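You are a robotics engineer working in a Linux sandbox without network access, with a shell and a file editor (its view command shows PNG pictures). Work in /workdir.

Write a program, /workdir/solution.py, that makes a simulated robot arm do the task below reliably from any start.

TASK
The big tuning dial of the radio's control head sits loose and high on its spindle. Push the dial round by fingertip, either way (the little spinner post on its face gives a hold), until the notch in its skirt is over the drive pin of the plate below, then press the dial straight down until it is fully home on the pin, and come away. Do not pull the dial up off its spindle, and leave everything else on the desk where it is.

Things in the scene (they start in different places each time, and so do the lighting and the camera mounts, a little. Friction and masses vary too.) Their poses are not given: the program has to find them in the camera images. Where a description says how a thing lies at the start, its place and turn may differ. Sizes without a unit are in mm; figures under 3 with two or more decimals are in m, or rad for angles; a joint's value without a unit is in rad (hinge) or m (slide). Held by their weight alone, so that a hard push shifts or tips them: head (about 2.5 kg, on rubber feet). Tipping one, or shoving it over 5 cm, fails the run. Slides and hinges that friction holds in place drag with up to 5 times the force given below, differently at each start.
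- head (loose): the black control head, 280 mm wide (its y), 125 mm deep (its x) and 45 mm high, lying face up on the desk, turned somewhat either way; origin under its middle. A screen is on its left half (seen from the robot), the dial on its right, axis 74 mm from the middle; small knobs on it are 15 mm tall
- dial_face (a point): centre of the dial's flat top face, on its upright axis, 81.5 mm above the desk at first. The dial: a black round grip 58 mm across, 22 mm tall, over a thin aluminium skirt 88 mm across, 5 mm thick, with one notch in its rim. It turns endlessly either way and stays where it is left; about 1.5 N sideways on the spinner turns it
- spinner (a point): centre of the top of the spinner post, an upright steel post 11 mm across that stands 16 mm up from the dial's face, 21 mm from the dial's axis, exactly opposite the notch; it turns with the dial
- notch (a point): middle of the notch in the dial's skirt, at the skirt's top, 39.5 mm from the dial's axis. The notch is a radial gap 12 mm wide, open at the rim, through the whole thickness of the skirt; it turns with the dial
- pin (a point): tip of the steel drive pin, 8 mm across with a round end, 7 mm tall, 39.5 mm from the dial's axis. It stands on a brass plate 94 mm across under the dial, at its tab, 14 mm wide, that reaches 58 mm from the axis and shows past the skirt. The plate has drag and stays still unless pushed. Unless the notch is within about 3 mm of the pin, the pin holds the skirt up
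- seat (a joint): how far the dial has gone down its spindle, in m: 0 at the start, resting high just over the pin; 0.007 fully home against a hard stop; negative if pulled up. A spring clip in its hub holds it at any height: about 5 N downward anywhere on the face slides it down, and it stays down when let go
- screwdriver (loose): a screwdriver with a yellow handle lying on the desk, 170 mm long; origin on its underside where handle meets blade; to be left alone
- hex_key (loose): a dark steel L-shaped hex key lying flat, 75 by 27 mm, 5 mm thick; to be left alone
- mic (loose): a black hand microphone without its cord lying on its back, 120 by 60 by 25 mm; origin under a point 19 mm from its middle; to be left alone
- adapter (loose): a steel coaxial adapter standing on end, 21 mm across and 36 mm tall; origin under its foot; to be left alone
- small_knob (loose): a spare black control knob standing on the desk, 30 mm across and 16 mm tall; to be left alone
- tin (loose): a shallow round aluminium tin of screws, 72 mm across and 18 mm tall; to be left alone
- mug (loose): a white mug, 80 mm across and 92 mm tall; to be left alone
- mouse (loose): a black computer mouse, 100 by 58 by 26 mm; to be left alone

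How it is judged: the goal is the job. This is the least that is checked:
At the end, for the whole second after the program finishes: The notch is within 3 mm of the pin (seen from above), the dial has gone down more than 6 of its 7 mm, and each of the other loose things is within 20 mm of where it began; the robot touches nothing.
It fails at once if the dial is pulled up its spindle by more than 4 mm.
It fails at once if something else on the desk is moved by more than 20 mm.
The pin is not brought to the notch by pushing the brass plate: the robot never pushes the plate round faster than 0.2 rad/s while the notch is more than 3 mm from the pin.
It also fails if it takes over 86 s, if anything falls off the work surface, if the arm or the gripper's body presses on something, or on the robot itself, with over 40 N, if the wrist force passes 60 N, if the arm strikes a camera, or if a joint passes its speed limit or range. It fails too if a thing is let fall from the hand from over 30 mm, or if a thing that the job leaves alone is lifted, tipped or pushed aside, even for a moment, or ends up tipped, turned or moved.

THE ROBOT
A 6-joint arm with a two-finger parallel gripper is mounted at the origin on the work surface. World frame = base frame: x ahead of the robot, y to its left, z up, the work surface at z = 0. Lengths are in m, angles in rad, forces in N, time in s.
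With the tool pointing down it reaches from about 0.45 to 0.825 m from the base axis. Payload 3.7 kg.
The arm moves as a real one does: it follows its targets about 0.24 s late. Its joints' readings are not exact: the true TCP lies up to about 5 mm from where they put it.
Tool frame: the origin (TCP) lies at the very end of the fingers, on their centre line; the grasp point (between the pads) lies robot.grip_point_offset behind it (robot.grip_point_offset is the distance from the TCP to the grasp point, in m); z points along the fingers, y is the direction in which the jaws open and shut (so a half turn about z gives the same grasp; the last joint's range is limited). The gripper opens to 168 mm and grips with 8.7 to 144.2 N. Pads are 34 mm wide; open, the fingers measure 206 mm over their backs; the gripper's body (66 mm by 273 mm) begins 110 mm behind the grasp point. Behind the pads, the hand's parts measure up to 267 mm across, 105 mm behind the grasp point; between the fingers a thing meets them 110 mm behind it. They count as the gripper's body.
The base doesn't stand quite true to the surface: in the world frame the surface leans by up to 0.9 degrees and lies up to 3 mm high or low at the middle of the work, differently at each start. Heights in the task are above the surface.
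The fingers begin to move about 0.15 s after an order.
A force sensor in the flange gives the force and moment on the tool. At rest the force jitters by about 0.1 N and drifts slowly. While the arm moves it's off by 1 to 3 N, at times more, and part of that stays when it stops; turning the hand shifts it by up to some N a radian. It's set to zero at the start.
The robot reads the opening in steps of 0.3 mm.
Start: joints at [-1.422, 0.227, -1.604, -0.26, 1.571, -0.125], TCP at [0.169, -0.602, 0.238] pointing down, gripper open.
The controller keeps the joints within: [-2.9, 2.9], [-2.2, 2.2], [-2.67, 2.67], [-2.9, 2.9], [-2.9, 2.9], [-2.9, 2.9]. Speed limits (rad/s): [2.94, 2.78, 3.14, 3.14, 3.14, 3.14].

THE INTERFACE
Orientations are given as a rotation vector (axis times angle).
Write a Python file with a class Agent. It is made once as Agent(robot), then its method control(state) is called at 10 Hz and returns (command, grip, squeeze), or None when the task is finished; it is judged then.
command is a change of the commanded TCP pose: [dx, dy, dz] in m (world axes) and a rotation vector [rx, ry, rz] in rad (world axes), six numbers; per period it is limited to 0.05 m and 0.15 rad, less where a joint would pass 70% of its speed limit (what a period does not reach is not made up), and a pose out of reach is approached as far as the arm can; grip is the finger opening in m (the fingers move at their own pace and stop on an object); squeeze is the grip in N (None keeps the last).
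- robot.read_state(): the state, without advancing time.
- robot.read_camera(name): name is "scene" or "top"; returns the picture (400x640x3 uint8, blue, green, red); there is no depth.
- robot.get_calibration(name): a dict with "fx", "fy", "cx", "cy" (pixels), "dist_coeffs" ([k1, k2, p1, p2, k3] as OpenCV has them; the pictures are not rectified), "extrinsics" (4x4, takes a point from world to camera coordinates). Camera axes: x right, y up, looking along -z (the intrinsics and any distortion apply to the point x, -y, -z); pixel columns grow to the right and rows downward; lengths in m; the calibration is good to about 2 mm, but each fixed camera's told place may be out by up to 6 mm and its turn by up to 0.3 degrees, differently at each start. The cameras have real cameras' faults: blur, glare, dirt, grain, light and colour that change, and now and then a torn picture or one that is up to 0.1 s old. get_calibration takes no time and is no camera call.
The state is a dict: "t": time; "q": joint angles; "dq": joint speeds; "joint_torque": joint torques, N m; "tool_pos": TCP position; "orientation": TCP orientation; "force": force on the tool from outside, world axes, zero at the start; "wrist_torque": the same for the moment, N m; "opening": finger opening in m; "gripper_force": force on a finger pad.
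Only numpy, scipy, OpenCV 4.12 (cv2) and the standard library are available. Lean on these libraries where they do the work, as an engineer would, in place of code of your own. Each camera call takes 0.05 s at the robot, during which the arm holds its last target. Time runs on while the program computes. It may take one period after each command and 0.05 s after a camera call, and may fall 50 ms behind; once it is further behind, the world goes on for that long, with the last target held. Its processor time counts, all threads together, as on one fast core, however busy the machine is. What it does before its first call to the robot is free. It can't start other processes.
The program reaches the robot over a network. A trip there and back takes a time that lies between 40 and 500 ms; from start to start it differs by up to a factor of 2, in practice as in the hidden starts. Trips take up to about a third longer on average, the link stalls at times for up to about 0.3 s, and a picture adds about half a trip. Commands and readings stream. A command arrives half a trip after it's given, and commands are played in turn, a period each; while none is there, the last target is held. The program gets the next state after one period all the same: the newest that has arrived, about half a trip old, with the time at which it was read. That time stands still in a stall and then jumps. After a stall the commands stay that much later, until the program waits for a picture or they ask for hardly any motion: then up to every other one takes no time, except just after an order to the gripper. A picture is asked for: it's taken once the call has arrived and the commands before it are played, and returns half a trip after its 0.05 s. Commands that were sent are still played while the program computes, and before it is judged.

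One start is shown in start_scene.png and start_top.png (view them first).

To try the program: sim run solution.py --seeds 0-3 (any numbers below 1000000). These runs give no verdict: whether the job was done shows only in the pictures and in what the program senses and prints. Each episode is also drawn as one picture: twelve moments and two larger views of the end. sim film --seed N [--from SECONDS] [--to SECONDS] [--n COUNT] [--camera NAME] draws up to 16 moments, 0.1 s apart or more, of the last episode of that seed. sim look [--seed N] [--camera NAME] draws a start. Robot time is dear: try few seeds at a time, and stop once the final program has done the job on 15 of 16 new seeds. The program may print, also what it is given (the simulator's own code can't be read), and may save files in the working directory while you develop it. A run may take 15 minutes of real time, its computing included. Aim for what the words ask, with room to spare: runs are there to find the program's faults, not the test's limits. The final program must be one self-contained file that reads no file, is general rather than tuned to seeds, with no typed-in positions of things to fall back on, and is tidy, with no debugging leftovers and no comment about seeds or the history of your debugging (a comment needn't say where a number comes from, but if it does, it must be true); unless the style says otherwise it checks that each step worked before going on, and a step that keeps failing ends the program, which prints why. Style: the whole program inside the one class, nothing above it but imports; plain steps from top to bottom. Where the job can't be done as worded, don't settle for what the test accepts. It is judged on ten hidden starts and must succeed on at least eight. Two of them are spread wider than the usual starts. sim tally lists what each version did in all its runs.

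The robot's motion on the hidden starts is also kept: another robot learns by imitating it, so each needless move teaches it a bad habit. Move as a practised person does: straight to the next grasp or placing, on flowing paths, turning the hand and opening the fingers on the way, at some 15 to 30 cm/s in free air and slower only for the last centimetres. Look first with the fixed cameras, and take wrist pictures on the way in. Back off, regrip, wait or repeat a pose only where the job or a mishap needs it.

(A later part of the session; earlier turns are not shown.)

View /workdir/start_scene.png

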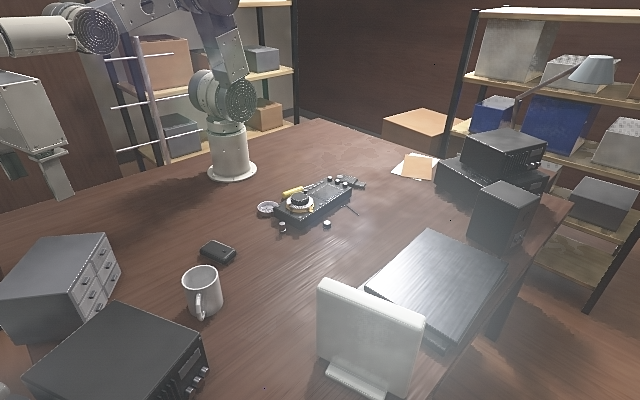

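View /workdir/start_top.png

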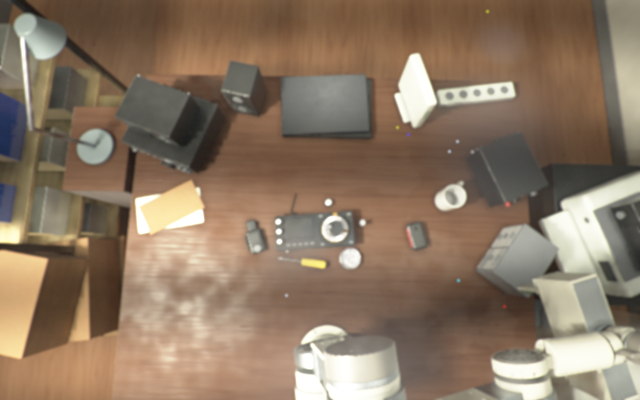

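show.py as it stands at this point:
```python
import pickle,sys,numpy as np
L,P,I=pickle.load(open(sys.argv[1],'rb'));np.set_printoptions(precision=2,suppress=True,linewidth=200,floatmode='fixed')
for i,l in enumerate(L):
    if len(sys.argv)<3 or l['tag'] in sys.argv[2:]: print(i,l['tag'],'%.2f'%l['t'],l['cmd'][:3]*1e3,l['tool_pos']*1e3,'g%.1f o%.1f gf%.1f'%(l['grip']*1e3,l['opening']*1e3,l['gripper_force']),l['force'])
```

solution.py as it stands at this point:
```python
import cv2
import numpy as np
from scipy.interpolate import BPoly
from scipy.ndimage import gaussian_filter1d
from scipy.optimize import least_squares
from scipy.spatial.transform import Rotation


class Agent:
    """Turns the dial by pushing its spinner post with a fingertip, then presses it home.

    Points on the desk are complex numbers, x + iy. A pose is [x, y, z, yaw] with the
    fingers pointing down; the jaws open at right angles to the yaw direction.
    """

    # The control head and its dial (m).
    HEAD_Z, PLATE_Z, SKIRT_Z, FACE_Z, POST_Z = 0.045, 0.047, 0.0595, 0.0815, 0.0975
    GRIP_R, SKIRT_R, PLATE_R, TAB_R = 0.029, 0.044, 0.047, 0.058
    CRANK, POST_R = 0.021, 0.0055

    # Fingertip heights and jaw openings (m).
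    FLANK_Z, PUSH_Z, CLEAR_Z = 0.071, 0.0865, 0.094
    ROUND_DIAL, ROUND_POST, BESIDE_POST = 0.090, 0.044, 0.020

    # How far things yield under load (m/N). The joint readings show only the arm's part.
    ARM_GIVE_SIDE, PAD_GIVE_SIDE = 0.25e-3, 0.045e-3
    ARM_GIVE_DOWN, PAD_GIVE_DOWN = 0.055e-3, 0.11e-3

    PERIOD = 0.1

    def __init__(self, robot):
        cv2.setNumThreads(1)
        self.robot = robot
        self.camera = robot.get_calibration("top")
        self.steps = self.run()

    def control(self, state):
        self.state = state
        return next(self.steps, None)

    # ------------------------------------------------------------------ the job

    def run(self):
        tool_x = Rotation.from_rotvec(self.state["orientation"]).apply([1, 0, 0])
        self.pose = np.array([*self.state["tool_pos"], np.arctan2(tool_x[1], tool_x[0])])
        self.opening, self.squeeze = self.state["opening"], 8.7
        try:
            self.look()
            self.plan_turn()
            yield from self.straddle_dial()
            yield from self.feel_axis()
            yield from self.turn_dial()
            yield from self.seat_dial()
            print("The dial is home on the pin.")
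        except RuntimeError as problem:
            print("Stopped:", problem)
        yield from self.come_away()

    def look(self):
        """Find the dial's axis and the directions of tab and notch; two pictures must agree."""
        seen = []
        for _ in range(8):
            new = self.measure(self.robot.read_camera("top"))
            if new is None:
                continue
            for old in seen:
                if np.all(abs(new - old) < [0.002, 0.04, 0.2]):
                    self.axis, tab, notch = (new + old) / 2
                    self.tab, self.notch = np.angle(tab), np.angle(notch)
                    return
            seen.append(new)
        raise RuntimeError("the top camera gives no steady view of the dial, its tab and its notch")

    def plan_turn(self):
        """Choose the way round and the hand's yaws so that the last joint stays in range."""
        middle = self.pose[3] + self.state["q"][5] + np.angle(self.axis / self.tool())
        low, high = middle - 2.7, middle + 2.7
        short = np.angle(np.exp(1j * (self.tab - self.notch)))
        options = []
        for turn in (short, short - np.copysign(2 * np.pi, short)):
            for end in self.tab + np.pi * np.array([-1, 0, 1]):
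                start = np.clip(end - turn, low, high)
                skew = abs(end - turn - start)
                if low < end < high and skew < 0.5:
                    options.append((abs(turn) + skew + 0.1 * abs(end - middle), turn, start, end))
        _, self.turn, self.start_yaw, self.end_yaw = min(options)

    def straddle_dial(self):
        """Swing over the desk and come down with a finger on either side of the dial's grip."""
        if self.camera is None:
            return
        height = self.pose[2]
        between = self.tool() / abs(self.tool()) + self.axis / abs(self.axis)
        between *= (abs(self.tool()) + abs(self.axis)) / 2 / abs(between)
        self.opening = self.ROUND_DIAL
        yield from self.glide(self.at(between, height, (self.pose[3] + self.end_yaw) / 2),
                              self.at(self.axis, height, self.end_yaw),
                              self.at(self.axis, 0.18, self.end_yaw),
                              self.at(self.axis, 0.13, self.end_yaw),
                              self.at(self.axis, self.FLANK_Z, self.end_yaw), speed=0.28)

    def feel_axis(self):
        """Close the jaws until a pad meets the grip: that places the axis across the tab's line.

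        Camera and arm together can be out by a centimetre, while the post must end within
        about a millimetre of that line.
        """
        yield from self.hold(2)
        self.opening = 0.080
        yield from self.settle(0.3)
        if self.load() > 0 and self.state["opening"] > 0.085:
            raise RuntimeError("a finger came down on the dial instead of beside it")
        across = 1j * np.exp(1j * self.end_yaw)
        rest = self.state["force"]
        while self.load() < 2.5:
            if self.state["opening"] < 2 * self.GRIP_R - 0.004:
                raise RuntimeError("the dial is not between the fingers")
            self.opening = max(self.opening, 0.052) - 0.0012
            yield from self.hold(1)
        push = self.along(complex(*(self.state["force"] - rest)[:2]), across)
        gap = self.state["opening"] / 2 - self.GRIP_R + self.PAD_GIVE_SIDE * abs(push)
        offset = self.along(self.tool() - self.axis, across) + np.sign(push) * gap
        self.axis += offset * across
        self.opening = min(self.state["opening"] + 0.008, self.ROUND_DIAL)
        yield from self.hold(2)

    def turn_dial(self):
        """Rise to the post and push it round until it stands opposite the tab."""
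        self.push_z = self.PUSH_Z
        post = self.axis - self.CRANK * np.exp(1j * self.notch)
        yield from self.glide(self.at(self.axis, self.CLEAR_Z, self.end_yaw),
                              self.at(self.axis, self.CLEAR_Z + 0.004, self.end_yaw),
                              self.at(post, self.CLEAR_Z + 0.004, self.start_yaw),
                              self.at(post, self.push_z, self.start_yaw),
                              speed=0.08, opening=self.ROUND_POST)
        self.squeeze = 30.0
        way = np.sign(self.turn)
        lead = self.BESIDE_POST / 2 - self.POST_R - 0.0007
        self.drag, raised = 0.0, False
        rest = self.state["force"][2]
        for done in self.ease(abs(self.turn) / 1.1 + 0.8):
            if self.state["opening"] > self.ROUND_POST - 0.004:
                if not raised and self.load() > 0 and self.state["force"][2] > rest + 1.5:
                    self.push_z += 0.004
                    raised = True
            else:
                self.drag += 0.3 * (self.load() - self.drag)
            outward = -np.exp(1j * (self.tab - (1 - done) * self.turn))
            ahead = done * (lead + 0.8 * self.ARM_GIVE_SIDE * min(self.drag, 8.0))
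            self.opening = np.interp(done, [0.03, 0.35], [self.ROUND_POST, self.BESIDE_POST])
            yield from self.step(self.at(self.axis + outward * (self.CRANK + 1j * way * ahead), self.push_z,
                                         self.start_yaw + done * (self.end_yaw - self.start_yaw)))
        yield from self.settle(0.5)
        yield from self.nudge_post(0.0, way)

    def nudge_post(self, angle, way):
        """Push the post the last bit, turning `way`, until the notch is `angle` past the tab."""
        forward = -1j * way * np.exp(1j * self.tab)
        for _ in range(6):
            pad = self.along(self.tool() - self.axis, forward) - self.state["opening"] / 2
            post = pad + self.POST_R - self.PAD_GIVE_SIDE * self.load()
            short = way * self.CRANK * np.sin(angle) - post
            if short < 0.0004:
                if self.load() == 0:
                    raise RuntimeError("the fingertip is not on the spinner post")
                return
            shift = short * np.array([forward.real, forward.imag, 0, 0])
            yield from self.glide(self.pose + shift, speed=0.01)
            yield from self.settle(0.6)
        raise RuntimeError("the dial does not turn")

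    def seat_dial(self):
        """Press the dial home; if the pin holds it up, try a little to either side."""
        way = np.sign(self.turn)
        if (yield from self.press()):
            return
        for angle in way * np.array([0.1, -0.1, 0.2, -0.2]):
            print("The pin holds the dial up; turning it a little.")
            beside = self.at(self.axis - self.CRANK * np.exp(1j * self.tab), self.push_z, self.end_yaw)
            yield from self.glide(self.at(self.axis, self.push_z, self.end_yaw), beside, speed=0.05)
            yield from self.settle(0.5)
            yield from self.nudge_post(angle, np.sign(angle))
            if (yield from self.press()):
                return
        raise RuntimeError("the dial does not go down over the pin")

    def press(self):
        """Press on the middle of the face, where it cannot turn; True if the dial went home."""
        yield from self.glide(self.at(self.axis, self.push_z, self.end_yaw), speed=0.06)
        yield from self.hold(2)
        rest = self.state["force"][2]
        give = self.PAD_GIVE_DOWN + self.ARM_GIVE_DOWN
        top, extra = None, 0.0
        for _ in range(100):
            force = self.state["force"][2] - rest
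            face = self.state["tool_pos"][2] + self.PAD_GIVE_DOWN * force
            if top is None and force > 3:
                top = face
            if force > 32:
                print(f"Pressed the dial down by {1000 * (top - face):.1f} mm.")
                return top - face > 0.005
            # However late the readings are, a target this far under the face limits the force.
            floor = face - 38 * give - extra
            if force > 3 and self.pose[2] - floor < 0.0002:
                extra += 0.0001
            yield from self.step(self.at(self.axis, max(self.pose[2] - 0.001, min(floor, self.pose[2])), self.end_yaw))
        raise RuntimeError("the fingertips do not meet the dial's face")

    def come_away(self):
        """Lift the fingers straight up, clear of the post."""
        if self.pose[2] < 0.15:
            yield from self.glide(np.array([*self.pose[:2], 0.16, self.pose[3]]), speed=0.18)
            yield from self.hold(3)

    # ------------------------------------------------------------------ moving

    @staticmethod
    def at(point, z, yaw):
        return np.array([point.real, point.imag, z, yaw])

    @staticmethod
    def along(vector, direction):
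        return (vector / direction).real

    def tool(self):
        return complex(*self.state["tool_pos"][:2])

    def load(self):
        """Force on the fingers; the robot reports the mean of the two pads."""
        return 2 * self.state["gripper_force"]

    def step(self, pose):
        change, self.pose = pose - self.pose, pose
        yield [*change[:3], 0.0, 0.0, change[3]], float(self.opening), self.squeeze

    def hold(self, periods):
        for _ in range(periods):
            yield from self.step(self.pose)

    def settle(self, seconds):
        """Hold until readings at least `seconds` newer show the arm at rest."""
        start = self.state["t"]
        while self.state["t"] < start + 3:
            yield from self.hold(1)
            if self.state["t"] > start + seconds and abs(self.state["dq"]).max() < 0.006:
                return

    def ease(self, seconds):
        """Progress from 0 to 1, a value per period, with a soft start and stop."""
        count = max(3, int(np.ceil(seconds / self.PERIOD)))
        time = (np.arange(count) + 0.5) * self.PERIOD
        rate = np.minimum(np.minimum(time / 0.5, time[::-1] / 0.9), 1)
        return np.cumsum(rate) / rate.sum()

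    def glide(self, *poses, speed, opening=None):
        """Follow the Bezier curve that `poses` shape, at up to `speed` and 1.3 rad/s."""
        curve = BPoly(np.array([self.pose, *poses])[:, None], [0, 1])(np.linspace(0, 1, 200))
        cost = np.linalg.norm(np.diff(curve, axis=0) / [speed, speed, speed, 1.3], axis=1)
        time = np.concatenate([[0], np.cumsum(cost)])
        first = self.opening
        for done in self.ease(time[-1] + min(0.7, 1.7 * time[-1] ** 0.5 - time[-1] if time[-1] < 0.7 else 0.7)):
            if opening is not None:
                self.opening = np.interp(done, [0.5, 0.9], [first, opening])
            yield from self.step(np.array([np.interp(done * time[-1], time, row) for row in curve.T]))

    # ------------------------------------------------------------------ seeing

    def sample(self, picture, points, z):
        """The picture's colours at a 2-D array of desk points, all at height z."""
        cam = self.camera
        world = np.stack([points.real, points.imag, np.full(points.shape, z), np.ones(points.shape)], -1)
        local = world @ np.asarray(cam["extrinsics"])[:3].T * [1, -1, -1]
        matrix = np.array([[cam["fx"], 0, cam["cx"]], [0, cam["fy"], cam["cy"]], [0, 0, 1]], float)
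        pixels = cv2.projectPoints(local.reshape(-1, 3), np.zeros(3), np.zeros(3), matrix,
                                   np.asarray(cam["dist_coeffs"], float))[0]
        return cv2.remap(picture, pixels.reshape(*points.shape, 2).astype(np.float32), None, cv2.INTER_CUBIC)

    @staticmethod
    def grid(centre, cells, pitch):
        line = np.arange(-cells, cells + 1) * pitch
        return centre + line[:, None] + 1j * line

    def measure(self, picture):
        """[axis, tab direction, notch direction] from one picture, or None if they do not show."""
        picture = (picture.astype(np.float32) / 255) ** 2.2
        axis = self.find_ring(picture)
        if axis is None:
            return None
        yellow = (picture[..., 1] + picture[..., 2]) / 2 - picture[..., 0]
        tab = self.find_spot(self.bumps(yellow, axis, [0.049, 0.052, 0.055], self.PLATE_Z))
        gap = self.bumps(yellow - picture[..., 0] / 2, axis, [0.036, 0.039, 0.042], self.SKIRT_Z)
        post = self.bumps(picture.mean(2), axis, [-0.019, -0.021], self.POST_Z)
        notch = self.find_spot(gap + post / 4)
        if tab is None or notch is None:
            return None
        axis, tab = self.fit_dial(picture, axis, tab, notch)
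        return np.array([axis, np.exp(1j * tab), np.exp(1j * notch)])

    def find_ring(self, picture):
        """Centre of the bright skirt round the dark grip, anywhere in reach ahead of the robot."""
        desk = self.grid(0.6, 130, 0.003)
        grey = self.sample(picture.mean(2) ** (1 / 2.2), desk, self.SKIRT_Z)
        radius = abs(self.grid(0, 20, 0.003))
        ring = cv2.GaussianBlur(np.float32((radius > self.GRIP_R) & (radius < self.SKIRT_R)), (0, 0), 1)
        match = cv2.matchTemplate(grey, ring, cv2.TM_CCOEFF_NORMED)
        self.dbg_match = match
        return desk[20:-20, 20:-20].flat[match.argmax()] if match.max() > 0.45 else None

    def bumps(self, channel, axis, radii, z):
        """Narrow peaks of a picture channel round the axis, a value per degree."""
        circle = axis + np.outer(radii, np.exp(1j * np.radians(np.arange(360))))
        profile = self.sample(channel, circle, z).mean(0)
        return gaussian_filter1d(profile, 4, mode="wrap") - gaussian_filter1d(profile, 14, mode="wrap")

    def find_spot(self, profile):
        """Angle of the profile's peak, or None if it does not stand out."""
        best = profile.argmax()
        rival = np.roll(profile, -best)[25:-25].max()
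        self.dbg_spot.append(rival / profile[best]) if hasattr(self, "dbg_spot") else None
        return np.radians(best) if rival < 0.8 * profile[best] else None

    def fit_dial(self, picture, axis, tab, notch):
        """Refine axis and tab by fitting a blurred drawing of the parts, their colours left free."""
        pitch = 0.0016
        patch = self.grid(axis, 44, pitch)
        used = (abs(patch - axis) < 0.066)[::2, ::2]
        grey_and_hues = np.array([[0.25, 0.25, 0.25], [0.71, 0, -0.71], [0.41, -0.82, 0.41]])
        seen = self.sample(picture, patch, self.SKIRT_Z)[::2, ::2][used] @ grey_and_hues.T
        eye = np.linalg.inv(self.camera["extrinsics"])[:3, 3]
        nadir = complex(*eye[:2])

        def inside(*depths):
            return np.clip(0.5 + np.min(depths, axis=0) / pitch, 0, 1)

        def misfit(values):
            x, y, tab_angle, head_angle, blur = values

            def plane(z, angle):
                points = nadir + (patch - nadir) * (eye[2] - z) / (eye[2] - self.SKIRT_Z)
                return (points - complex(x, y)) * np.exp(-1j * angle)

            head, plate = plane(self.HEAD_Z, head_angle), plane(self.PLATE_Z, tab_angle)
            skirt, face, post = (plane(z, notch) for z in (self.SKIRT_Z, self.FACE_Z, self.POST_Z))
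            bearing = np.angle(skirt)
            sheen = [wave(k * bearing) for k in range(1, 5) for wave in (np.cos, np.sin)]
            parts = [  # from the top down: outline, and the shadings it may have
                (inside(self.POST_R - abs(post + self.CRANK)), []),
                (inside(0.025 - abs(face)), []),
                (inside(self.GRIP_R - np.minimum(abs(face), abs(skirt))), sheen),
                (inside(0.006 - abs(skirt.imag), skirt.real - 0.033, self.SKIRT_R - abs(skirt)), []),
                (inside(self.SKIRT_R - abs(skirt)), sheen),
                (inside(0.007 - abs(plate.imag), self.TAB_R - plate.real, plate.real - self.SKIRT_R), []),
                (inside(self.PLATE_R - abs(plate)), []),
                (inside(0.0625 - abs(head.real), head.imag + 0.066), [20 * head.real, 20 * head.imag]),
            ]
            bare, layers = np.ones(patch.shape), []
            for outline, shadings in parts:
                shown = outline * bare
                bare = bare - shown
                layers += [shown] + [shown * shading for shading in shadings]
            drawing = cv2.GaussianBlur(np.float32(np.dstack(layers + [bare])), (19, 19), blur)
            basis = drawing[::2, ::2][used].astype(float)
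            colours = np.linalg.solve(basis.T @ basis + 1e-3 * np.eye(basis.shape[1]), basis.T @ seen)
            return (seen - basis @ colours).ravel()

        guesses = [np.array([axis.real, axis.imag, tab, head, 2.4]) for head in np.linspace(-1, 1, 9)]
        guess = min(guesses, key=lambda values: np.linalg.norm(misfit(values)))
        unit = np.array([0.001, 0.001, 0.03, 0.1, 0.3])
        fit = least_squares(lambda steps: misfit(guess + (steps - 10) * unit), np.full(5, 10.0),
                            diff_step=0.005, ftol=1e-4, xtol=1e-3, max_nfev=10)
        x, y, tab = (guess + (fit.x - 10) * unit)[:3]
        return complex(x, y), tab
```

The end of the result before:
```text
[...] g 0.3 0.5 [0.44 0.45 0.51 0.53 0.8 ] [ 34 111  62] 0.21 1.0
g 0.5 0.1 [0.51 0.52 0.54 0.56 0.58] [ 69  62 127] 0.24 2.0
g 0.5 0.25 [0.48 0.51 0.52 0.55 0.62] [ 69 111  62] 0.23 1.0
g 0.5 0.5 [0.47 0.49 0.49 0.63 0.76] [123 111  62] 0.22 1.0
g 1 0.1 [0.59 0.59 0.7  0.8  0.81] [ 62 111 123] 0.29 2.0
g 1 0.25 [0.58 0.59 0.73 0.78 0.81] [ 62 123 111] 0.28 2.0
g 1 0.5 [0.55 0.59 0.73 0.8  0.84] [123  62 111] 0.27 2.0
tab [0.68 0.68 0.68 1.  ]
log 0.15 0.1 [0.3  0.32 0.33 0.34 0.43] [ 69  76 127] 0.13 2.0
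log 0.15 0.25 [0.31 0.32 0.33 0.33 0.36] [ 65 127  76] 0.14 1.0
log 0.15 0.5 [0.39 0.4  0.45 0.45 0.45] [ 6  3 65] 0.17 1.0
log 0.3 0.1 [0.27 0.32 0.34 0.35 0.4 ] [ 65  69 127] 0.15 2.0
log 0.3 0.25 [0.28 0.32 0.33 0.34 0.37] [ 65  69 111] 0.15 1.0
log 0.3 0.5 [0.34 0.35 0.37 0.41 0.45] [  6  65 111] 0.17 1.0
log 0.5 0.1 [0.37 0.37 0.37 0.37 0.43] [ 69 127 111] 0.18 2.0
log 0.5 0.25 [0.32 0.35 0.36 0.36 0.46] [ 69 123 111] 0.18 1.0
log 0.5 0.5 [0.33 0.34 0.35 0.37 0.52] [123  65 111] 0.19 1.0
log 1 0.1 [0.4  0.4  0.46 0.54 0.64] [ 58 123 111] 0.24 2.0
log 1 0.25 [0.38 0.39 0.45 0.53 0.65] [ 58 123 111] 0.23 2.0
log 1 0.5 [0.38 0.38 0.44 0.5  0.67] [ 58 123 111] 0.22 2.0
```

```bash
cd /workdir; python3 - <<'E'
s=open('solution.py').read()
def rep(a,b):
    global s
    assert s.count(a)==1,a
    s=s.replace(a,b)
rep('''        if self.camera is None:
            return
''','')
rep('''        self.dbg_match = match
''','')
rep('''        self.dbg_spot.append(rival / profile[best]) if hasattr(self, "dbg_spot") else None
''','')
a=s.index('        picture = (picture.astype');b=s.index('        return np.array([axis, np.exp')
s=s[:a]+'''        picture = picture.astype(np.float32) / 255
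        axis = self.find_ring(picture)
        if axis is None:
            return None
        light, logs = picture ** 2.2, np.log(picture + 0.05)
        yellow, grey = np.float32([-1, 0.5, 0.5]), np.float32([1, 1, 1]) / 3
        tab = self.find_spot(self.bumps(light @ yellow, axis, [0.049, 0.052, 0.055], self.PLATE_Z))
        # The notch shows as shaded brass in the skirt, with the bright post opposite.
        gap = self.bumps(logs @ (yellow - grey / 4), axis, [0.036, 0.039, 0.042], self.SKIRT_Z)
        post = self.bumps(logs @ grey, axis, [-0.019, -0.021], self.POST_Z)
        notch = self.find_spot(gap + post / 4)
        if tab is None or notch is None:
            return None
        axis, tab = self.fit_dial(light, axis, tab, notch)
'''+s[b:]
rep('picture.mean(2) ** (1 / 2.2)','picture.mean(2)')
rep('match.max() > 0.45','match.max() > 0.5')
rep('self.ease(time[-1] + min(0.7, 1.7 * time[-1] ** 0.5 - time[-1] if time[-1] < 0.7 else 0.7))','self.ease(time[-1])')
rep('''        """Progress from 0 to 1, a value per period, with a soft start and stop."""
        count = max(3, int(np.ceil(seconds / self.PERIOD)))
''','''        """Progress per period, 0 to 1, of a move worth `seconds` at full speed; soft at both ends."""
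        duration = seconds + 0.7 if seconds > 0.7 else np.sqrt(2.8 * seconds)
        count = max(3, round(duration / self.PERIOD))
''')
rep('abs(self.turn) / 1.1 + 0.8','abs(self.turn) / 1.2')
open('solution.py','w').write(s)
E
cat > tail.py <<'E'


import pickle, sys
Core = Agent
class Agent(Core):
    BIAS = 0.0
    def control(s, st):
        if not hasattr(s,'log'): s.log=[]
        c=Core.control(s,st)
        g=s.steps;names=[]
        while g is not None and getattr(g,'gi_frame',None): names.append(g.gi_code.co_name);g=g.gi_yieldfrom
        tag='.'.join(n for n in names[1:] if n not in('step','hold'))
        s.log.append(dict(st,cmd=s.pose.copy(),grip=s.opening,tag=tag))
        if len(s.log)>1 and s.log[-2]['tag'].split('.')[0]!=tag.split('.')[0]: s.marks=getattr(s,'marks','')+' %s@%.1f'%(tag.split('.')[0][:5],st['t'])
        if c is None:
            n='data/r_%d.pkl'%(s.a0.real*1e4);print(s.marks,n)
            pickle.dump((s.log,[],dict(axis=s.axis,tab=s.tab,turn=s.turn,a0=s.a0)),open('/workdir/'+n,'wb'))
        return c
    def plan_turn(s):
        s.tab+=s.BIAS
        Core.plan_turn(s);s.a0=s.axis
        print('axis',np.round(s.axis,4),'tab,notch,turn,y0,y1',np.degrees([s.tab,s.notch,s.turn,s.start_yaw,s.end_yaw]).round(1))
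    def turn_dial(s):
        print('felt offset %.1f'%(1e3*s.along(s.axis-s.a0,1j*np.exp(1j*s.tab))))
        yield from Core.turn_dial(s)
    def press(s):
        w=np.sign(s.turn);f=-1j*w*np.exp(1j*s.tab)
        print('post at %.2f mm, load %.1f'%(1e3*(s.along(s.tool()-s.axis,f)-s.state['opening']/2+s.POST_R-s.PAD_GIVE_SIDE*s.load()),s.load()))
        return (yield from Core.press(s))
E
cat solution.py tail.py > dev.py; sim run dev.py --seeds 1-2
```

```text
seed 1: ran (58.74 s, 0.25 s of it while the program computed)
  peaks (forces smoothed over 0.04 s; joint_speed as a share of its limit): {'wrist_N': 55.75, 'joint_speed': 0.4}
  printed:
    axis (0.6249+0.0861j) tab,notch,turn,y0,y1 [  -5.7  169.  -174.7  155.4   -5.7]
    felt offset -6.5
    post at -0.08 mm, load 1.5
    Pressed the dial down by 4.7 mm.
    The pin holds the dial up; turning it a little.
    post at 2.22 mm, load 3.0
    Pressed the dial down by -1.8 mm.
    The pin holds the dial up; turning it a little.
    post at -11.35 mm, load 6.4
    Pressed the dial down by -2.3 mm.
    The pin holds the dial up; turning it a little.
    post at 4.17 mm, load 6.7
    Pressed the dial down by -2.2 mm.
    The pin holds the dial up; turning it a little.
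    post at -13.85 mm, load 6.9
    Pressed the dial down by -2.5 mm.
    Stopped: the dial does not go down over the pin
     feel_@5.3 turn_@7.9 seat_@16.4 come_@55.6 @57.1 data/r_6249.pkl
seed 2: stopped at 18.51 s: the force at the wrist passed 60 N (18.51 s, 0.23 s of it while the program computed)
  peaks (forces smoothed over 0.04 s; joint_speed as a share of its limit): {'wrist_N': 61.07, 'joint_speed': 0.41}
  printed:
    axis (0.5509-0.0022j) tab,notch,turn,y0,y1 [  -2.5 -134.5  132.  -134.5   -2.5]
    felt offset -4.1
    post at -0.09 mm, load 1.5
    Pressed the dial down by 4.5 mm.
    The pin holds the dial up; turning it a little.
seed 1 drawn, picture: /workdir/pics/film_29_1.png
seed 2 drawn, picture: /workdir/pics/film_29_2.png
2 run
```

```bash
cd /workdir; python3 show.py data/r_6249.pkl | sed -n 60,235p
```

```text
59 feel_axis 7.07 [624.95  86.12  71.00] [625.02  85.68  71.54] g68.0 o75.4 gf0.0 [1.12 4.69 0.16]
60 feel_axis 7.15 [624.95  86.12  71.00] [625.02  85.67  71.54] g66.8 o74.5 gf0.0 [1.16 4.49 0.38]
61 feel_axis 7.25 [624.95  86.12  71.00] [625.02  85.67  71.54] g65.6 o73.3 gf0.0 [0.89 4.56 0.33]
62 feel_axis 7.37 [624.95  86.12  71.00] [625.03  85.68  71.54] g64.4 o71.7 gf0.0 [0.95 4.57 0.38]
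63 feel_axis 7.47 [624.95  86.12  71.00] [625.02  85.68  71.53] g63.2 o70.8 gf0.0 [1.13 4.44 0.51]
64 feel_axis 7.57 [624.95  86.12  71.00] [625.03  85.52  71.54] g62.0 o69.6 gf0.9 [0.45 2.81 0.64]
65 feel_axis 7.67 [624.95  86.12  71.00] [625.04  84.99  71.52] g76.4 o68.4 gf1.6 [0.50 1.01 0.98]
66 feel_axis 7.76 [624.95  86.12  71.00] [625.05  84.48  71.51] g76.4 o67.2 gf2.3 [ 0.58 -0.59  1.49]
67 turn_dial.turn_dial.glide 7.87 [624.93  85.91  71.76] [625.07  83.93  71.51] g76.4 o66.0 gf3.1 [ 0.27 -1.76  1.53]
68 turn_dial.turn_dial.glide 7.97 [624.87  85.28  74.03] [625.09  83.40  71.51] g76.4 o64.8 gf3.9 [ 0.54 -3.68  1.54]
69 turn_dial.turn_dial.glide 8.03 [624.81  84.25  77.80] [625.11  83.04  71.51] g76.4 o63.8 gf4.5 [-0.04 -4.74  1.49]
70 turn_dial.turn_dial.glide 8.16 [624.91  82.92  82.73] [625.12  82.57  71.50] g76.4 o62.3 gf4.6 [ 0.64 -4.55  1.51]
71 turn_dial.turn_dial.glide 8.27 [625.43  81.70  87.13] [625.09  84.31  71.47] g76.4 o68.7 gf0.0 [ 0.70  4.88 -0.26]
72 turn_dial.turn_dial.glide 8.37 [626.23  80.87  89.88] [625.09  84.56  71.48] g76.4 o75.4 gf0.0 [0.93 3.62 0.64]
73 turn_dial.turn_dial.glide 8.47 [627.10  80.30  91.57] [625.08  84.57  71.48] g76.4 o76.3 gf0.0 [1.40 3.66 0.48]
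74 turn_dial.turn_dial.glide 8.56 [627.99  79.85  92.72] [624.40  84.57  71.66] g76.4 o76.3 gf0.0 [ 1.14  3.76 -0.25]
75 turn_dial.turn_dial.glide 8.64 [628.89  79.48  93.54] [623.76  84.64  73.13] g76.4 o76.3 gf0.0 [ 0.82  4.11 -0.73]
76 turn_dial.turn_dial.glide 8.74 [629.81  79.16  94.14] [624.08  84.31  77.18] g76.4 o76.3 gf0.0 [ 1.76  4.36 -0.79]
77 turn_dial.turn_dial.glide 8.84 [630.72  78.86  94.57] [624.92  83.21  82.18] g76.4 o76.3 gf0.0 [1.71 3.83 0.46]
78 turn_dial.turn_dial.glide 8.93 [631.64  78.60  94.87] [625.57  82.14  86.10] g76.4 o76.3 gf0.0 [ 0.68  4.72 -1.19]
79 turn_dial.turn_dial.glide 9.07 [632.57  78.35  95.07] [626.52  80.96  90.06] g76.4 o76.3 gf0.0 [ 1.12  4.86 -0.17]
80 turn_dial.turn_dial.glide 9.17 [633.49  78.11  95.18] [627.25  80.34  91.88] g76.4 o76.3 gf0.0 [ 0.63  5.39 -0.40]
81 turn_dial.turn_dial.glide 9.26 [634.42  77.88  95.20] [627.97  79.89  93.04] g74.7 o76.3 gf0.0 [0.39 6.28 0.02]
82 turn_dial.turn_dial.glide 9.35 [635.34  77.67  95.16] [628.75  79.52  93.97] g71.3 o76.3 gf0.0 [-0.17  5.68 -0.17]
83 turn_dial.turn_dial.glide 9.46 [636.27  77.46  95.05] [629.85  79.14  95.18] g68.0 o76.3 gf0.0 [-0.29  6.88 -0.94]
84 turn_dial.turn_dial.glide 9.56 [637.20  77.25  94.86] [630.96  78.83  96.19] g64.6 o76.3 gf0.0 [-0.23  6.88  0.30]
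85 turn_dial.turn_dial.glide 9.67 [638.12  77.06  94.61] [631.97  78.54  96.64] g61.2 o76.3 gf0.0 [-0.64  6.55 -0.39]
86 turn_dial.turn_dial.glide 9.77 [639.05  76.86  94.27] [632.84  78.28  96.79] g57.8 o76.3 gf0.0 [-1.98  6.71  0.63]
87 turn_dial.turn_dial.glide 9.85 [639.98  76.67  93.85] [633.60  78.08  96.88] g54.5 o75.1 gf0.0 [-2.25  6.65  0.24]
88 turn_dial.turn_dial.glide 9.97 [640.91  76.48  93.33] [634.75  77.79  96.93] g51.1 o72.0 gf0.0 [-3.06  7.09 -0.40]
89 turn_dial.turn_dial.glide 10.06 [641.78  76.31  92.72] [635.52  77.61  96.90] g47.9 o69.0 gf0.0 [-2.50  7.38  0.20]
90 turn_dial.turn_dial.glide 10.16 [642.55  76.15  92.05] [636.45  77.40  96.80] g45.1 o65.7 gf0.0 [-3.66  6.14  0.45]
91 turn_dial.turn_dial.glide 10.27 [643.22  76.02  91.33] [637.45  77.18  96.61] g44.0 o62.0 gf0.0 [-3.32  5.93  0.62]
92 turn_dial.turn_dial.glide 10.37 [643.78  75.91  90.55] [638.38  76.98  96.35] g44.0 o58.7 gf0.0 [-4.00  6.08  0.42]
93 turn_dial.turn_dial.glide 10.44 [644.23  75.82  89.72] [639.08  76.83  96.11] g44.0 o55.9 gf0.0 [-4.37  6.04  1.11]
94 turn_dial.turn_dial.glide 10.52 [644.58  75.75  88.82] [639.78  76.69  95.83] g44.0 o53.8 gf0.0 [-4.55  5.15 -0.22]
95 turn_dial.turn_dial.glide 10.62 [644.81  75.71  87.87] [640.76  76.49  95.30] g44.0 o49.9 gf0.0 [-4.29  4.93 -0.87]
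96 turn_dial.turn_dial.glide 10.75 [644.91  75.69  86.92] [641.68  76.27  94.46] g44.0 o46.2 gf0.0 [-5.50  5.22 -0.25]
97 turn_dial.turn_dial.glide 10.86 [644.92  75.69  86.50] [642.27  76.10  93.56] g44.0 o44.4 gf0.0 [-5.54  5.43  0.75]
98 turn_dial.turn_dial 10.97 [644.87  75.42  86.50] [642.87  75.96  92.69] g44.0 o44.1 gf0.0 [-5.61  4.86  1.14]
99 turn_dial.turn_dial 11.07 [644.69  74.63  86.50] [643.44  75.85  91.92] g44.0 o44.1 gf0.0 [-6.13  4.11  0.54]
100 turn_dial.turn_dial 11.18 [644.32  73.32  86.50] [643.94  75.75  91.03] g43.5 o44.1 gf0.0 [-5.88  3.75  0.93]
101 turn_dial.turn_dial 11.24 [643.67  71.54  86.50] [644.18  75.70  90.44] g41.5 o44.1 gf0.0 [-6.02  3.88  0.02]
102 turn_dial.turn_dial 11.36 [642.59  69.35  86.50] [644.46  75.65  89.36] g38.8 o44.1 gf0.0 [-5.25  3.80  0.26]
103 turn_dial.turn_dial 11.45 [641.11  67.08  86.50] [644.68  75.56  88.54] g35.8 o44.1 gf0.0 [-5.49  3.18  0.33]
104 turn_dial.turn_dial 11.56 [639.35  65.02  86.50] [644.79  75.31  87.72] g32.8 o44.1 gf0.0 [-5.43  3.48  0.19]
105 turn_dial.turn_dial 11.66 [637.33  63.20  86.50] [645.02  74.82  87.56] g29.8 o44.1 gf0.0 [-5.78  3.09  0.18]
106 turn_dial.turn_dial 11.75 [635.10  61.65  86.50] [645.34  74.04  87.73] g26.7 o43.8 gf0.0 [-5.42  4.19  0.30]
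107 turn_dial.turn_dial 11.87 [632.69  60.41  86.50] [644.80  72.59  87.12] g23.7 o42.0 gf0.0 [-5.86  4.02  0.20]
108 turn_dial.turn_dial 11.94 [630.14  59.48  86.50] [644.16  71.33  86.83] g20.7 o39.8 gf0.0 [-5.22  3.79  0.42]
109 turn_dial.turn_dial 12.06 [627.49  58.89  86.50] [642.99  69.01  86.85] g20.0 o36.8 gf0.0 [-5.07  4.93  0.47]
110 turn_dial.turn_dial 12.16 [624.71  58.63  86.50] [641.84  67.14  87.09] g20.0 o33.7 gf1.5 [-1.15  6.39 -1.73]
111 turn_dial.turn_dial 12.26 [621.92  58.74  86.50] [640.52  65.11  87.40] g20.0 o30.7 gf1.6 [-0.76  5.61 -0.77]
112 turn_dial.turn_dial 12.36 [619.19  59.22  86.50] [638.69  63.20  87.55] g20.0 o27.7 gf1.5 [-0.50  4.84  0.09]
113 turn_dial.turn_dial 12.47 [616.56  60.04  86.50] [636.32  61.46  87.59] g20.0 o24.6 gf1.2 [-1.33  5.51  1.34]
114 turn_dial.turn_dial 12.55 [614.08  61.19  86.50] [634.30  60.40  87.57] g20.0 o21.9 gf1.0 [-0.89  4.90  1.42]
115 turn_dial.turn_dial 12.62 [611.77  62.65  86.50] [632.59  59.73  87.51] g20.0 o20.7 gf0.8 [-1.62  5.87  1.68]
116 turn_dial.turn_dial 12.77 [609.68  64.38  86.50] [628.43  58.91  87.32] g20.0 o20.1 gf0.6 [-2.92  6.98  0.85]
117 turn_dial.turn_dial 12.84 [607.83  66.37  86.50] [626.33  58.73  87.25] g20.0 o20.1 gf0.5 [-1.48  8.01  0.42]
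118 turn_dial.turn_dial 12.96 [606.23  68.59  86.50] [623.13  58.75  87.24] g20.0 o20.1 gf0.6 [-0.66  7.97  0.65]
119 turn_dial.turn_dial 13.04 [604.94  71.00  86.50] [620.92  58.82  87.26] g20.0 o20.1 gf0.6 [-1.18  7.89  0.53]
120 turn_dial.turn_dial 13.16 [603.96  73.55  86.50] [617.95  59.12  87.29] g20.0 o20.1 gf0.5 [-1.27  7.17  0.06]
121 turn_dial.turn_dial 13.23 [603.34  76.07  86.50] [616.12  59.77  87.31] g20.0 o20.1 gf0.5 [0.78 7.23 0.07]
122 turn_dial.turn_dial 13.37 [603.05  78.34  86.50] [613.05  61.59  87.34] g20.0 o20.1 gf0.5 [0.84 7.04 0.26]
123 turn_dial.turn_dial 13.47 [603.00  80.33  86.50] [610.99  63.30  87.36] g20.0 o20.1 gf0.5 [0.92 5.93 0.24]
124 turn_dial.turn_dial 13.57 [603.10  82.01  86.50] [609.16  65.24  87.37] g20.0 o20.1 gf0.5 [1.11 5.57 0.30]
125 turn_dial.turn_dial 13.64 [603.28  83.37  86.50] [607.95  66.85  87.37] g20.0 o20.1 gf0.5 [ 1.67  5.79 -0.49]
126 turn_dial.turn_dial 13.75 [603.48  84.43  86.50] [606.49  69.38  87.38] g20.0 o20.1 gf0.5 [2.50 5.30 0.09]
127 turn_dial.turn_dial 13.87 [603.65  85.17  86.50] [605.33  72.22  87.38] g20.0 o20.1 gf0.5 [ 2.42  5.15 -0.48]
128 turn_dial.turn_dial 13.97 [603.77  85.61  86.50] [604.69  74.62  87.37] g20.0 o20.1 gf0.5 [1.69 5.26 0.11]
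129 turn_dial.turn_dial 14.06 [603.81  85.75  86.50] [604.35  76.65  87.36] g20.0 o20.1 gf0.5 [2.42 4.55 0.03]
130 turn_dial.turn_dial.settle 14.17 [603.81  85.75  86.50] [604.07  78.79  87.36] g20.0 o20.1 gf0.5 [2.75 4.08 1.26]
131 turn_dial.turn_dial.settle 14.27 [603.81  85.75  86.50] [603.85  80.45  87.36] g20.0 o20.1 gf0.5 [2.02 3.39 0.07]
132 turn_dial.turn_dial.settle 14.37 [603.81  85.75  86.50] [603.80  81.82  87.43] g20.0 o20.1 gf0.5 [ 1.62  3.57 -0.58]
133 turn_dial.turn_dial.settle 14.47 [603.81  85.75  86.50] [604.01  82.88  87.48] g20.0 o20.1 gf0.5 [ 1.66  3.76 -1.25]
134 turn_dial.turn_dial.settle 14.57 [603.81  85.75  86.50] [604.17  83.63  87.45] g20.0 o20.1 gf0.5 [ 1.53  3.08 -0.56]
135 turn_dial.turn_dial.settle 14.63 [603.81  85.75  86.50] [604.20  84.06  87.43] g20.0 o20.1 gf0.5 [ 2.02  3.01 -0.02]
136 turn_dial.turn_dial.settle 14.77 [603.81  85.75  86.50] [604.19  84.71  87.37] g20.0 o20.1 gf0.5 [1.89 2.90 0.70]
137 turn_dial.turn_dial.settle 14.87 [603.81  85.75  86.50] [604.14  85.01  87.32] g20.0 o20.1 gf0.5 [1.62 3.05 0.81]
138 turn_dial.turn_dial.settle 14.92 [603.81  85.75  86.50] [604.10  85.11  87.28] g20.0 o20.1 gf0.5 [1.63 3.40 0.88]
139 turn_dial.turn_dial.settle 15.06 [603.81  85.75  86.50] [603.98  85.24  87.15] g20.0 o20.1 gf0.5 [2.02 2.94 0.63]
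140 turn_dial.turn_dial.nudge_post.glide 15.16 [603.82  85.87  86.50] [603.94  85.28  87.10] g20.0 o20.1 gf0.5 [1.79 2.79 1.04]
141 turn_dial.turn_dial.nudge_post.glide 15.27 [603.85  86.21  86.50] [603.91  85.30  87.06] g20.0 o20.1 gf0.5 [1.65 2.84 0.92]
142 turn_dial.turn_dial.nudge_post.glide 15.36 [603.89  86.53  86.50] [603.90  85.31  87.06] g20.0 o20.1 gf0.5 [1.79 2.73 0.81]
143 turn_dial.turn_dial.nudge_post.glide 15.44 [603.91  86.72  86.50] [603.90  85.31  87.05] g20.0 o20.1 gf0.5 [2.03 2.65 1.16]
144 turn_dial.turn_dial.nudge_post.glide 15.53 [603.91  86.78  86.50] [603.88  85.32  87.04] g20.0 o20.1 gf0.5 [1.87 2.69 0.67]
145 turn_dial.turn_dial.nudge_post.settle 15.67 [603.91  86.78  86.50] [603.88  85.32  87.04] g20.0 o20.1 gf0.5 [1.76 2.55 0.76]
146 turn_dial.turn_dial.nudge_post.settle 15.76 [603.91  86.78  86.50] [603.87  85.36  87.03] g20.0 o20.1 gf0.5 [1.74 2.76 0.73]
147 turn_dial.turn_dial.nudge_post.settle 15.87 [603.91  86.78  86.50] [603.90  85.54  87.04] g20.0 o20.1 gf0.6 [1.10 2.34 0.88]
148 turn_dial.turn_dial.nudge_post.settle 15.94 [603.91  86.78  86.50] [603.90  85.67  87.02] g20.0 o20.1 gf0.6 [0.88 2.44 1.25]
149 turn_dial.turn_dial.nudge_post.settle 16.07 [603.91  86.78  86.50] [603.89  86.00  86.97] g20.0 o20.1 gf0.7 [0.05 2.40 1.24]
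150 turn_dial.turn_dial.nudge_post.settle 16.17 [603.91  86.78  86.50] [603.89  86.17  86.96] g20.0 o20.1 gf0.7 [0.28 2.31 1.48]
151 turn_dial.turn_dial.nudge_post.settle 16.25 [603.91  86.78  86.50] [603.89  86.23  86.96] g20.0 o20.1 gf0.7 [-0.04  2.18  1.29]
152 seat_dial.press.press.glide 16.37 [604.48  86.59  86.50] [603.90  86.26  86.96] g20.0 o20.1 gf0.7 [-0.17  2.08  1.29]
153 seat_dial.press.press.glide 16.46 [606.18  86.00  86.50] [603.92  86.27  86.97] g20.0 o20.1 gf0.7 [-0.32  2.02  1.14]
154 seat_dial.press.press.glide 16.57 [609.01  85.01  86.50] [603.92  86.27  86.98] g20.0 o20.1 gf0.7 [-0.43  2.15  1.21]
155 seat_dial.press.press.glide 16.67 [612.98  83.63  86.50] [603.93  86.27  86.98] g20.0 o20.1 gf0.7 [-0.29  2.18  1.01]
156 seat_dial.press.press.glide 16.77 [616.44  82.43  86.50] [603.94  86.27  86.99] g20.0 o20.1 gf0.8 [-0.51  2.05  1.14]
157 seat_dial.press.press.glide 16.87 [619.27  81.44  86.50] [603.97  86.28  87.01] g20.0 o20.1 gf0.8 [-0.41  2.18  0.91]
158 seat_dial.press.press.glide 16.94 [621.48  80.68  86.50] [604.09  86.28  87.00] g20.0 o20.1 gf0.8 [-0.94  2.19  0.96]
159 seat_dial.press.press.glide 17.06 [623.05  80.13  86.50] [604.96  86.29  87.01] g20.0 o20.1 gf0.8 [-0.85  2.13  0.46]
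160 seat_dial.press.press.glide 17.15 [624.00  79.80  86.50] [606.58  86.11  87.10] g20.0 o20.1 gf0.4 [0.17 4.08 0.05]
161 seat_dial.press.press.glide 17.27 [624.31  79.69  86.50] [610.07  85.01  87.31] g20.0 o20.1 gf0.0 [1.05 3.88 0.02]
162 seat_dial.press.press 17.37 [624.31  79.69  86.50] [613.26  83.56  87.09] g20.0 o20.1 gf0.0 [ 1.84  3.99 -0.73]
163 seat_dial.press.press 17.47 [624.31  79.69  86.50] [616.22  82.22  86.85] g20.0 o20.1 gf0.0 [1.68 4.39 0.18]
164 seat_dial.press.press 17.55 [624.31  79.69  85.50] [618.45  81.33  86.80] g20.0 o20.1 gf0.0 [ 1.20  4.54 -0.32]
165 seat_dial.press.press 17.65 [624.31  79.69  84.50] [620.69  80.52  86.87] g20.0 o20.1 gf0.0 [ 1.00  3.99 -0.25]
166 seat_dial.press.press 17.75 [624.31  79.69  83.50] [622.34  79.96  86.95] g20.0 o20.1 gf0.0 [1.48 4.66 0.14]
167 seat_dial.press.press 17.87 [624.31  79.69  82.50] [623.50  79.57  87.00] g20.0 o20.1 gf0.0 [1.74 4.78 0.39]
168 seat_dial.press.press 17.97 [624.31  79.69  81.50] [623.97  79.41  87.04] g20.0 o20.1 gf0.0 [1.32 4.76 0.16]
169 seat_dial.press.press 18.02 [624.31  79.69  80.86] [624.12  79.38  87.08] g20.0 o20.1 gf0.0 [1.06 4.64 0.09]
170 seat_dial.press.press 18.17 [624.31  79.69  80.41] [624.07  79.33  86.59] g20.0 o20.1 gf0.0 [1.00 4.16 0.53]
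171 seat_dial.press.press 18.22 [624.31  79.69  80.09] [624.11  79.32  86.25] g20.0 o20.1 gf0.0 [1.18 3.97 0.64]
172 seat_dial.press.press 18.36 [624.31  79.69  79.24] [624.74  79.30  85.43] g20.0 o20.1 gf0.0 [1.13 4.14 0.42]
173 seat_dial.press.press 18.47 [624.31  79.69  78.39] [624.96  79.27  84.54] g20.0 o20.1 gf0.0 [1.08 3.86 0.75]
174 seat_dial.press.press 18.56 [624.31  79.69  78.26] [624.80  79.28  83.53] g20.0 o20.1 gf4.8 [-2.24  4.09  8.80]
175 seat_dial.press.press 18.66 [624.31  79.69  77.93] [624.99  79.28  83.08] g20.0 o20.1 gf5.2 [-5.09  3.95 10.71]
176 seat_dial.press.press 18.77 [624.31  79.69  77.29] [624.99  79.28  82.47] g20.0 o20.1 gf5.2 [-5.00  4.27 10.56]
177 seat_dial.press.press 18.83 [624.31  79.69  76.94] [624.99  79.28  82.11] g20.0 o20.1 gf5.2 [-5.56  4.05 10.61]
178 seat_dial.press.press 18.97 [624.31  79.69  76.20] [625.00  79.28  81.36] g20.0 o20.1 gf5.2 [-5.40  3.45 10.73]
179 seat_dial.press.press 19.06 [624.31  79.69  75.50] [624.98  79.28  80.69] g20.0 o20.1 gf5.2 [-5.37  3.53 10.41]
180 seat_dial.press.press 19.16 [624.31  79.69  74.92] [624.97  79.28  80.09] g20.0 o20.1 gf5.2 [-5.39  3.48 10.61]
181 seat_dial.press.press 19.27 [624.31  79.69  74.51] [624.98  79.28  79.67] g20.0 o20.1 gf5.2 [-5.44  3.38 10.72]
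182 seat_dial.press.press 19.34 [624.31  79.69  74.18] [624.98  79.28  79.36] g20.0 o20.1 gf5.2 [-5.34  3.87 10.54]
183 seat_dial.press.press 19.47 [624.31  79.69  73.60] [624.97  79.28  78.76] g20.0 o20.1 gf5.2 [-5.38  3.34 10.70]
184 seat_dial.press.press 19.54 [624.31  79.69  73.20] [624.98  79.28  78.37] g20.0 o20.1 gf5.2 [-5.62  3.18 10.61]
185 seat_dial.press.press 19.65 [624.31  79.69  72.54] [624.97  79.28  77.69] g20.0 o20.1 gf5.2 [-5.66  3.80 10.77]
186 seat_dial.press.press 19.77 [624.31  79.69  71.68] [624.96  79.28  76.89] g20.0 o20.1 gf5.2 [-5.61  3.43 10.25]
187 seat_dial.press.press 19.85 [624.31  79.69  71.52] [624.96  79.28  76.47] g20.0 o20.1 gf6.5 [-6.75  3.46 12.54]
188 seat_dial.press.press 19.93 [624.31  79.69  71.52] [625.15  79.28  76.39] g20.0 o20.1 gf9.6 [-12.12   3.30  19.60]
189 seat_dial.press.press 20.05 [624.31  79.69  71.52] [625.31  79.28  76.29] g20.0 o20.1 gf12.9 [-17.40   3.19  26.07]
190 seat_dial.press.press 20.16 [624.31  79.69  71.52] [625.60  79.28  76.24] g20.0 o20.1 gf13.4 [-16.07   3.80  27.16]
191 seat_dial.glide 20.26 [624.31  79.69  72.00] [625.90  79.29  76.10] g20.0 o20.1 gf16.9 [-19.58   3.60  33.57]
192 seat_dial.glide 20.37 [624.22  79.70  73.46] [626.35  79.29  75.99] g20.0 o20.1 gf20.2 [-22.69   3.80  39.99]
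193 seat_dial.glide 20.44 [623.80  79.75  75.84] [626.69  79.30  75.98] g20.0 o20.1 gf21.4 [-24.02   4.23  42.70]
194 seat_dial.glide 20.57 [622.54  79.87  78.98] [626.98  79.30  75.99] g20.0 o20.1 gf19.3 [-19.78   4.06  38.71]
195 seat_dial.glide 20.66 [619.72  80.15  82.27] [627.06  79.30  75.93] g20.0 o20.1 gf21.6 [-22.76   3.64  43.29]
196 seat_dial.glide 20.77 [616.28  80.49  84.34] [627.07  79.30  75.93] g20.0 o20.1 gf21.5 [-22.92   3.90  43.23]
197 seat_dial.glide 20.87 [612.98  80.82  85.46] [627.08  79.30  75.94] g20.0 o20.1 gf21.5 [-22.77   3.67  43.30]
198 seat_dial.glide 20.94 [610.09  81.11  86.04] [626.98  79.30  75.96] g20.0 o20.1 gf20.1 [-19.72   4.12  40.20]
199 seat_dial.glide 21.06 [607.70  81.34  86.32] [626.21  79.31  76.35] g20.0 o20.1 gf4.4 [3.54 3.94 9.18]
200 seat_dial.glide 21.17 [605.83  81.53  86.45] [624.03  79.31  76.67] g20.0 o20.1 gf0.0 [ 2.39  3.97 -0.75]
201 seat_dial.glide 21.26 [604.49  81.66  86.49] [621.61  79.30  78.20] g20.0 o20.1 gf0.0 [ 1.54  4.78 -0.92]
202 seat_dial.glide 21.32 [603.68  81.74  86.50] [620.19  79.30  80.43] g20.0 o20.1 gf0.0 [ 1.81  4.10 -0.16]
203 seat_dial.glide 21.42 [603.41  81.77  86.50] [618.02  79.33  83.43] g20.0 o20.1 gf0.0 [1.97 4.33 0.57]
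204 seat_dial.settle 21.56 [603.41  81.77  86.50] [613.75  79.93  85.82] g20.0 o20.1 gf0.0 [2.19 3.99 0.32]
205 seat_dial.settle 21.66 [603.41  81.77  86.50] [610.48  80.43  86.11] g20.0 o20.1 gf0.0 [1.46 4.22 0.07]
206 seat_dial.settle 21.77 [603.41  81.77  86.50] [607.86  80.83  86.36] g20.0 o20.1 gf0.0 [2.08 4.19 0.15]
207 seat_dial.settle 21.86 [603.41  81.77  86.50] [606.29  81.05  86.63] g20.0 o20.1 gf0.0 [1.53 4.65 0.55]
208 seat_dial.settle 21.97 [603.41  81.77  86.50] [604.91  81.21  86.81] g20.0 o20.1 gf0.0 [ 1.15  4.06 -0.43]
209 seat_dial.settle 22.04 [603.41  81.77  86.50] [604.30  81.28  86.88] g20.0 o20.1 gf0.0 [ 1.78  4.13 -0.34]
210 seat_dial.settle 22.15 [603.41  81.77  86.50] [603.82  81.33  86.91] g20.0 o20.1 gf0.0 [ 1.65  4.15 -0.02]
211 seat_dial.nudge_post.glide 22.27 [603.42  81.87  86.50] [603.60  81.34  86.91] g20.0 o20.1 gf0.0 [ 2.06  3.90 -0.19]
212 seat_dial.nudge_post.glide 22.35 [603.45  82.17  86.50] [603.53  81.36  86.91] g20.0 o20.1 gf0.0 [1.92 3.93 0.20]
213 seat_dial.nudge_post.glide 22.45 [603.50  82.67  86.50] [603.50  81.36  86.94] g20.0 o20.1 gf0.0 [ 1.82  4.00 -0.20]
214 seat_dial.nudge_post.glide 22.57 [603.57  83.37  86.50] [603.49  81.37  86.98] g20.0 o20.1 gf0.0 [ 1.71  4.17 -0.04]
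215 seat_dial.nudge_post.glide 22.66 [603.66  84.27  86.50] [603.49  81.37  87.01] g20.0 o20.1 gf0.0 [1.76 4.19 0.16]
216 seat_dial.nudge_post.glide 22.77 [603.76  85.22  86.50] [603.48  81.38  87.02] g20.0 o20.1 gf0.0 [1.80 4.12 0.21]
217 seat_dial.nudge_post.glide 22.85 [603.84  86.05  86.50] [603.49  81.41  87.03] g20.0 o20.1 gf0.0 [ 1.89  3.90 -0.09]
218 seat_dial.nudge_post.glide 22.93 [603.91  86.77  86.50] [603.47  81.51  87.02] g20.0 o20.1 gf0.0 [2.02 4.31 0.17]
219 seat_dial.nudge_post.glide 23.07 [603.97  87.38  86.50] [603.42  81.90  87.02] g20.0 o20.1 gf0.0 [1.66 4.82 0.30]
220 seat_dial.nudge_post.glide 23.17 [604.02  87.88  86.50] [603.35  82.42  87.02] g20.0 o20.1 gf0.0 [1.79 4.07 0.28]
221 seat_dial.nudge_post.glide 23.25 [604.06  88.27  86.50] [603.27  83.00  87.03] g20.0 o20.1 gf0.0 [ 1.70  3.90 -0.00]
222 seat_dial.nudge_post.glide 23.36 [604.09  88.55  86.50] [603.66  83.89  87.38] g20.0 o20.1 gf0.0 [1.47 4.15 0.27]
223 seat_dial.nudge_post.glide 23.46 [604.10  88.72  86.50] [603.98  84.76  87.46] g20.0 o20.1 gf0.0 [1.66 4.20 0.16]
224 seat_dial.nudge_post.glide 23.56 [604.11  88.77  86.50] [603.97  85.51  87.22] g20.0 o20.1 gf0.0 [ 1.44  4.37 -0.10]
225 seat_dial.nudge_post.settle 23.66 [604.11  88.77  86.50] [603.97  86.21  87.07] g20.0 o20.1 gf0.0 [ 1.61  3.73 -0.05]
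226 seat_dial.nudge_post.settle 23.77 [604.11  88.77  86.50] [604.04  86.63  87.05] g20.0 o20.1 gf0.6 [1.60 2.87 0.16]
227 seat_dial.nudge_post.settle 23.87 [604.11  88.77  86.50] [604.07  86.98  87.03] g20.0 o20.1 gf0.7 [0.78 2.61 0.66]
228 seat_dial.nudge_post.settle 23.97 [604.11  88.77  86.50] [604.09  87.36  87.01] g20.0 o20.1 gf0.8 [0.75 2.99 0.88]
229 seat_dial.nudge_post.settle 24.05 [604.11  88.77  86.50] [604.10  87.63  87.00] g20.0 o20.1 gf0.7 [0.15 2.51 0.44]
230 seat_dial.nudge_post.settle 24.17 [604.11  88.77  86.50] [604.13  87.87  87.00] g20.0 o20.1 gf0.7 [0.00 2.80 0.52]
231 seat_dial.nudge_post.settle 24.26 [604.11  88.77  86.50] [604.14  87.97  87.00] g20.0 o20.1 gf0.7 [0.07 2.66 0.52]
232 seat_dial.nudge_post.glide 24.33 [604.12  88.90  86.50] [604.14  88.00  87.00] g20.0 o20.1 gf0.7 [-0.01  2.69  0.58]
233 seat_dial.nudge_post.glide 24.45 [604.14  89.12  86.50] [604.15  88.14  87.00] g20.0 o20.1 gf0.7 [-0.18  2.73  0.59]
234 seat_dial.nudge_post.glide 24.55 [604.15  89.20  86.50] [604.15  88.21  87.00] g20.0 o20.1 gf0.7 [0.11 2.80 0.19]
```

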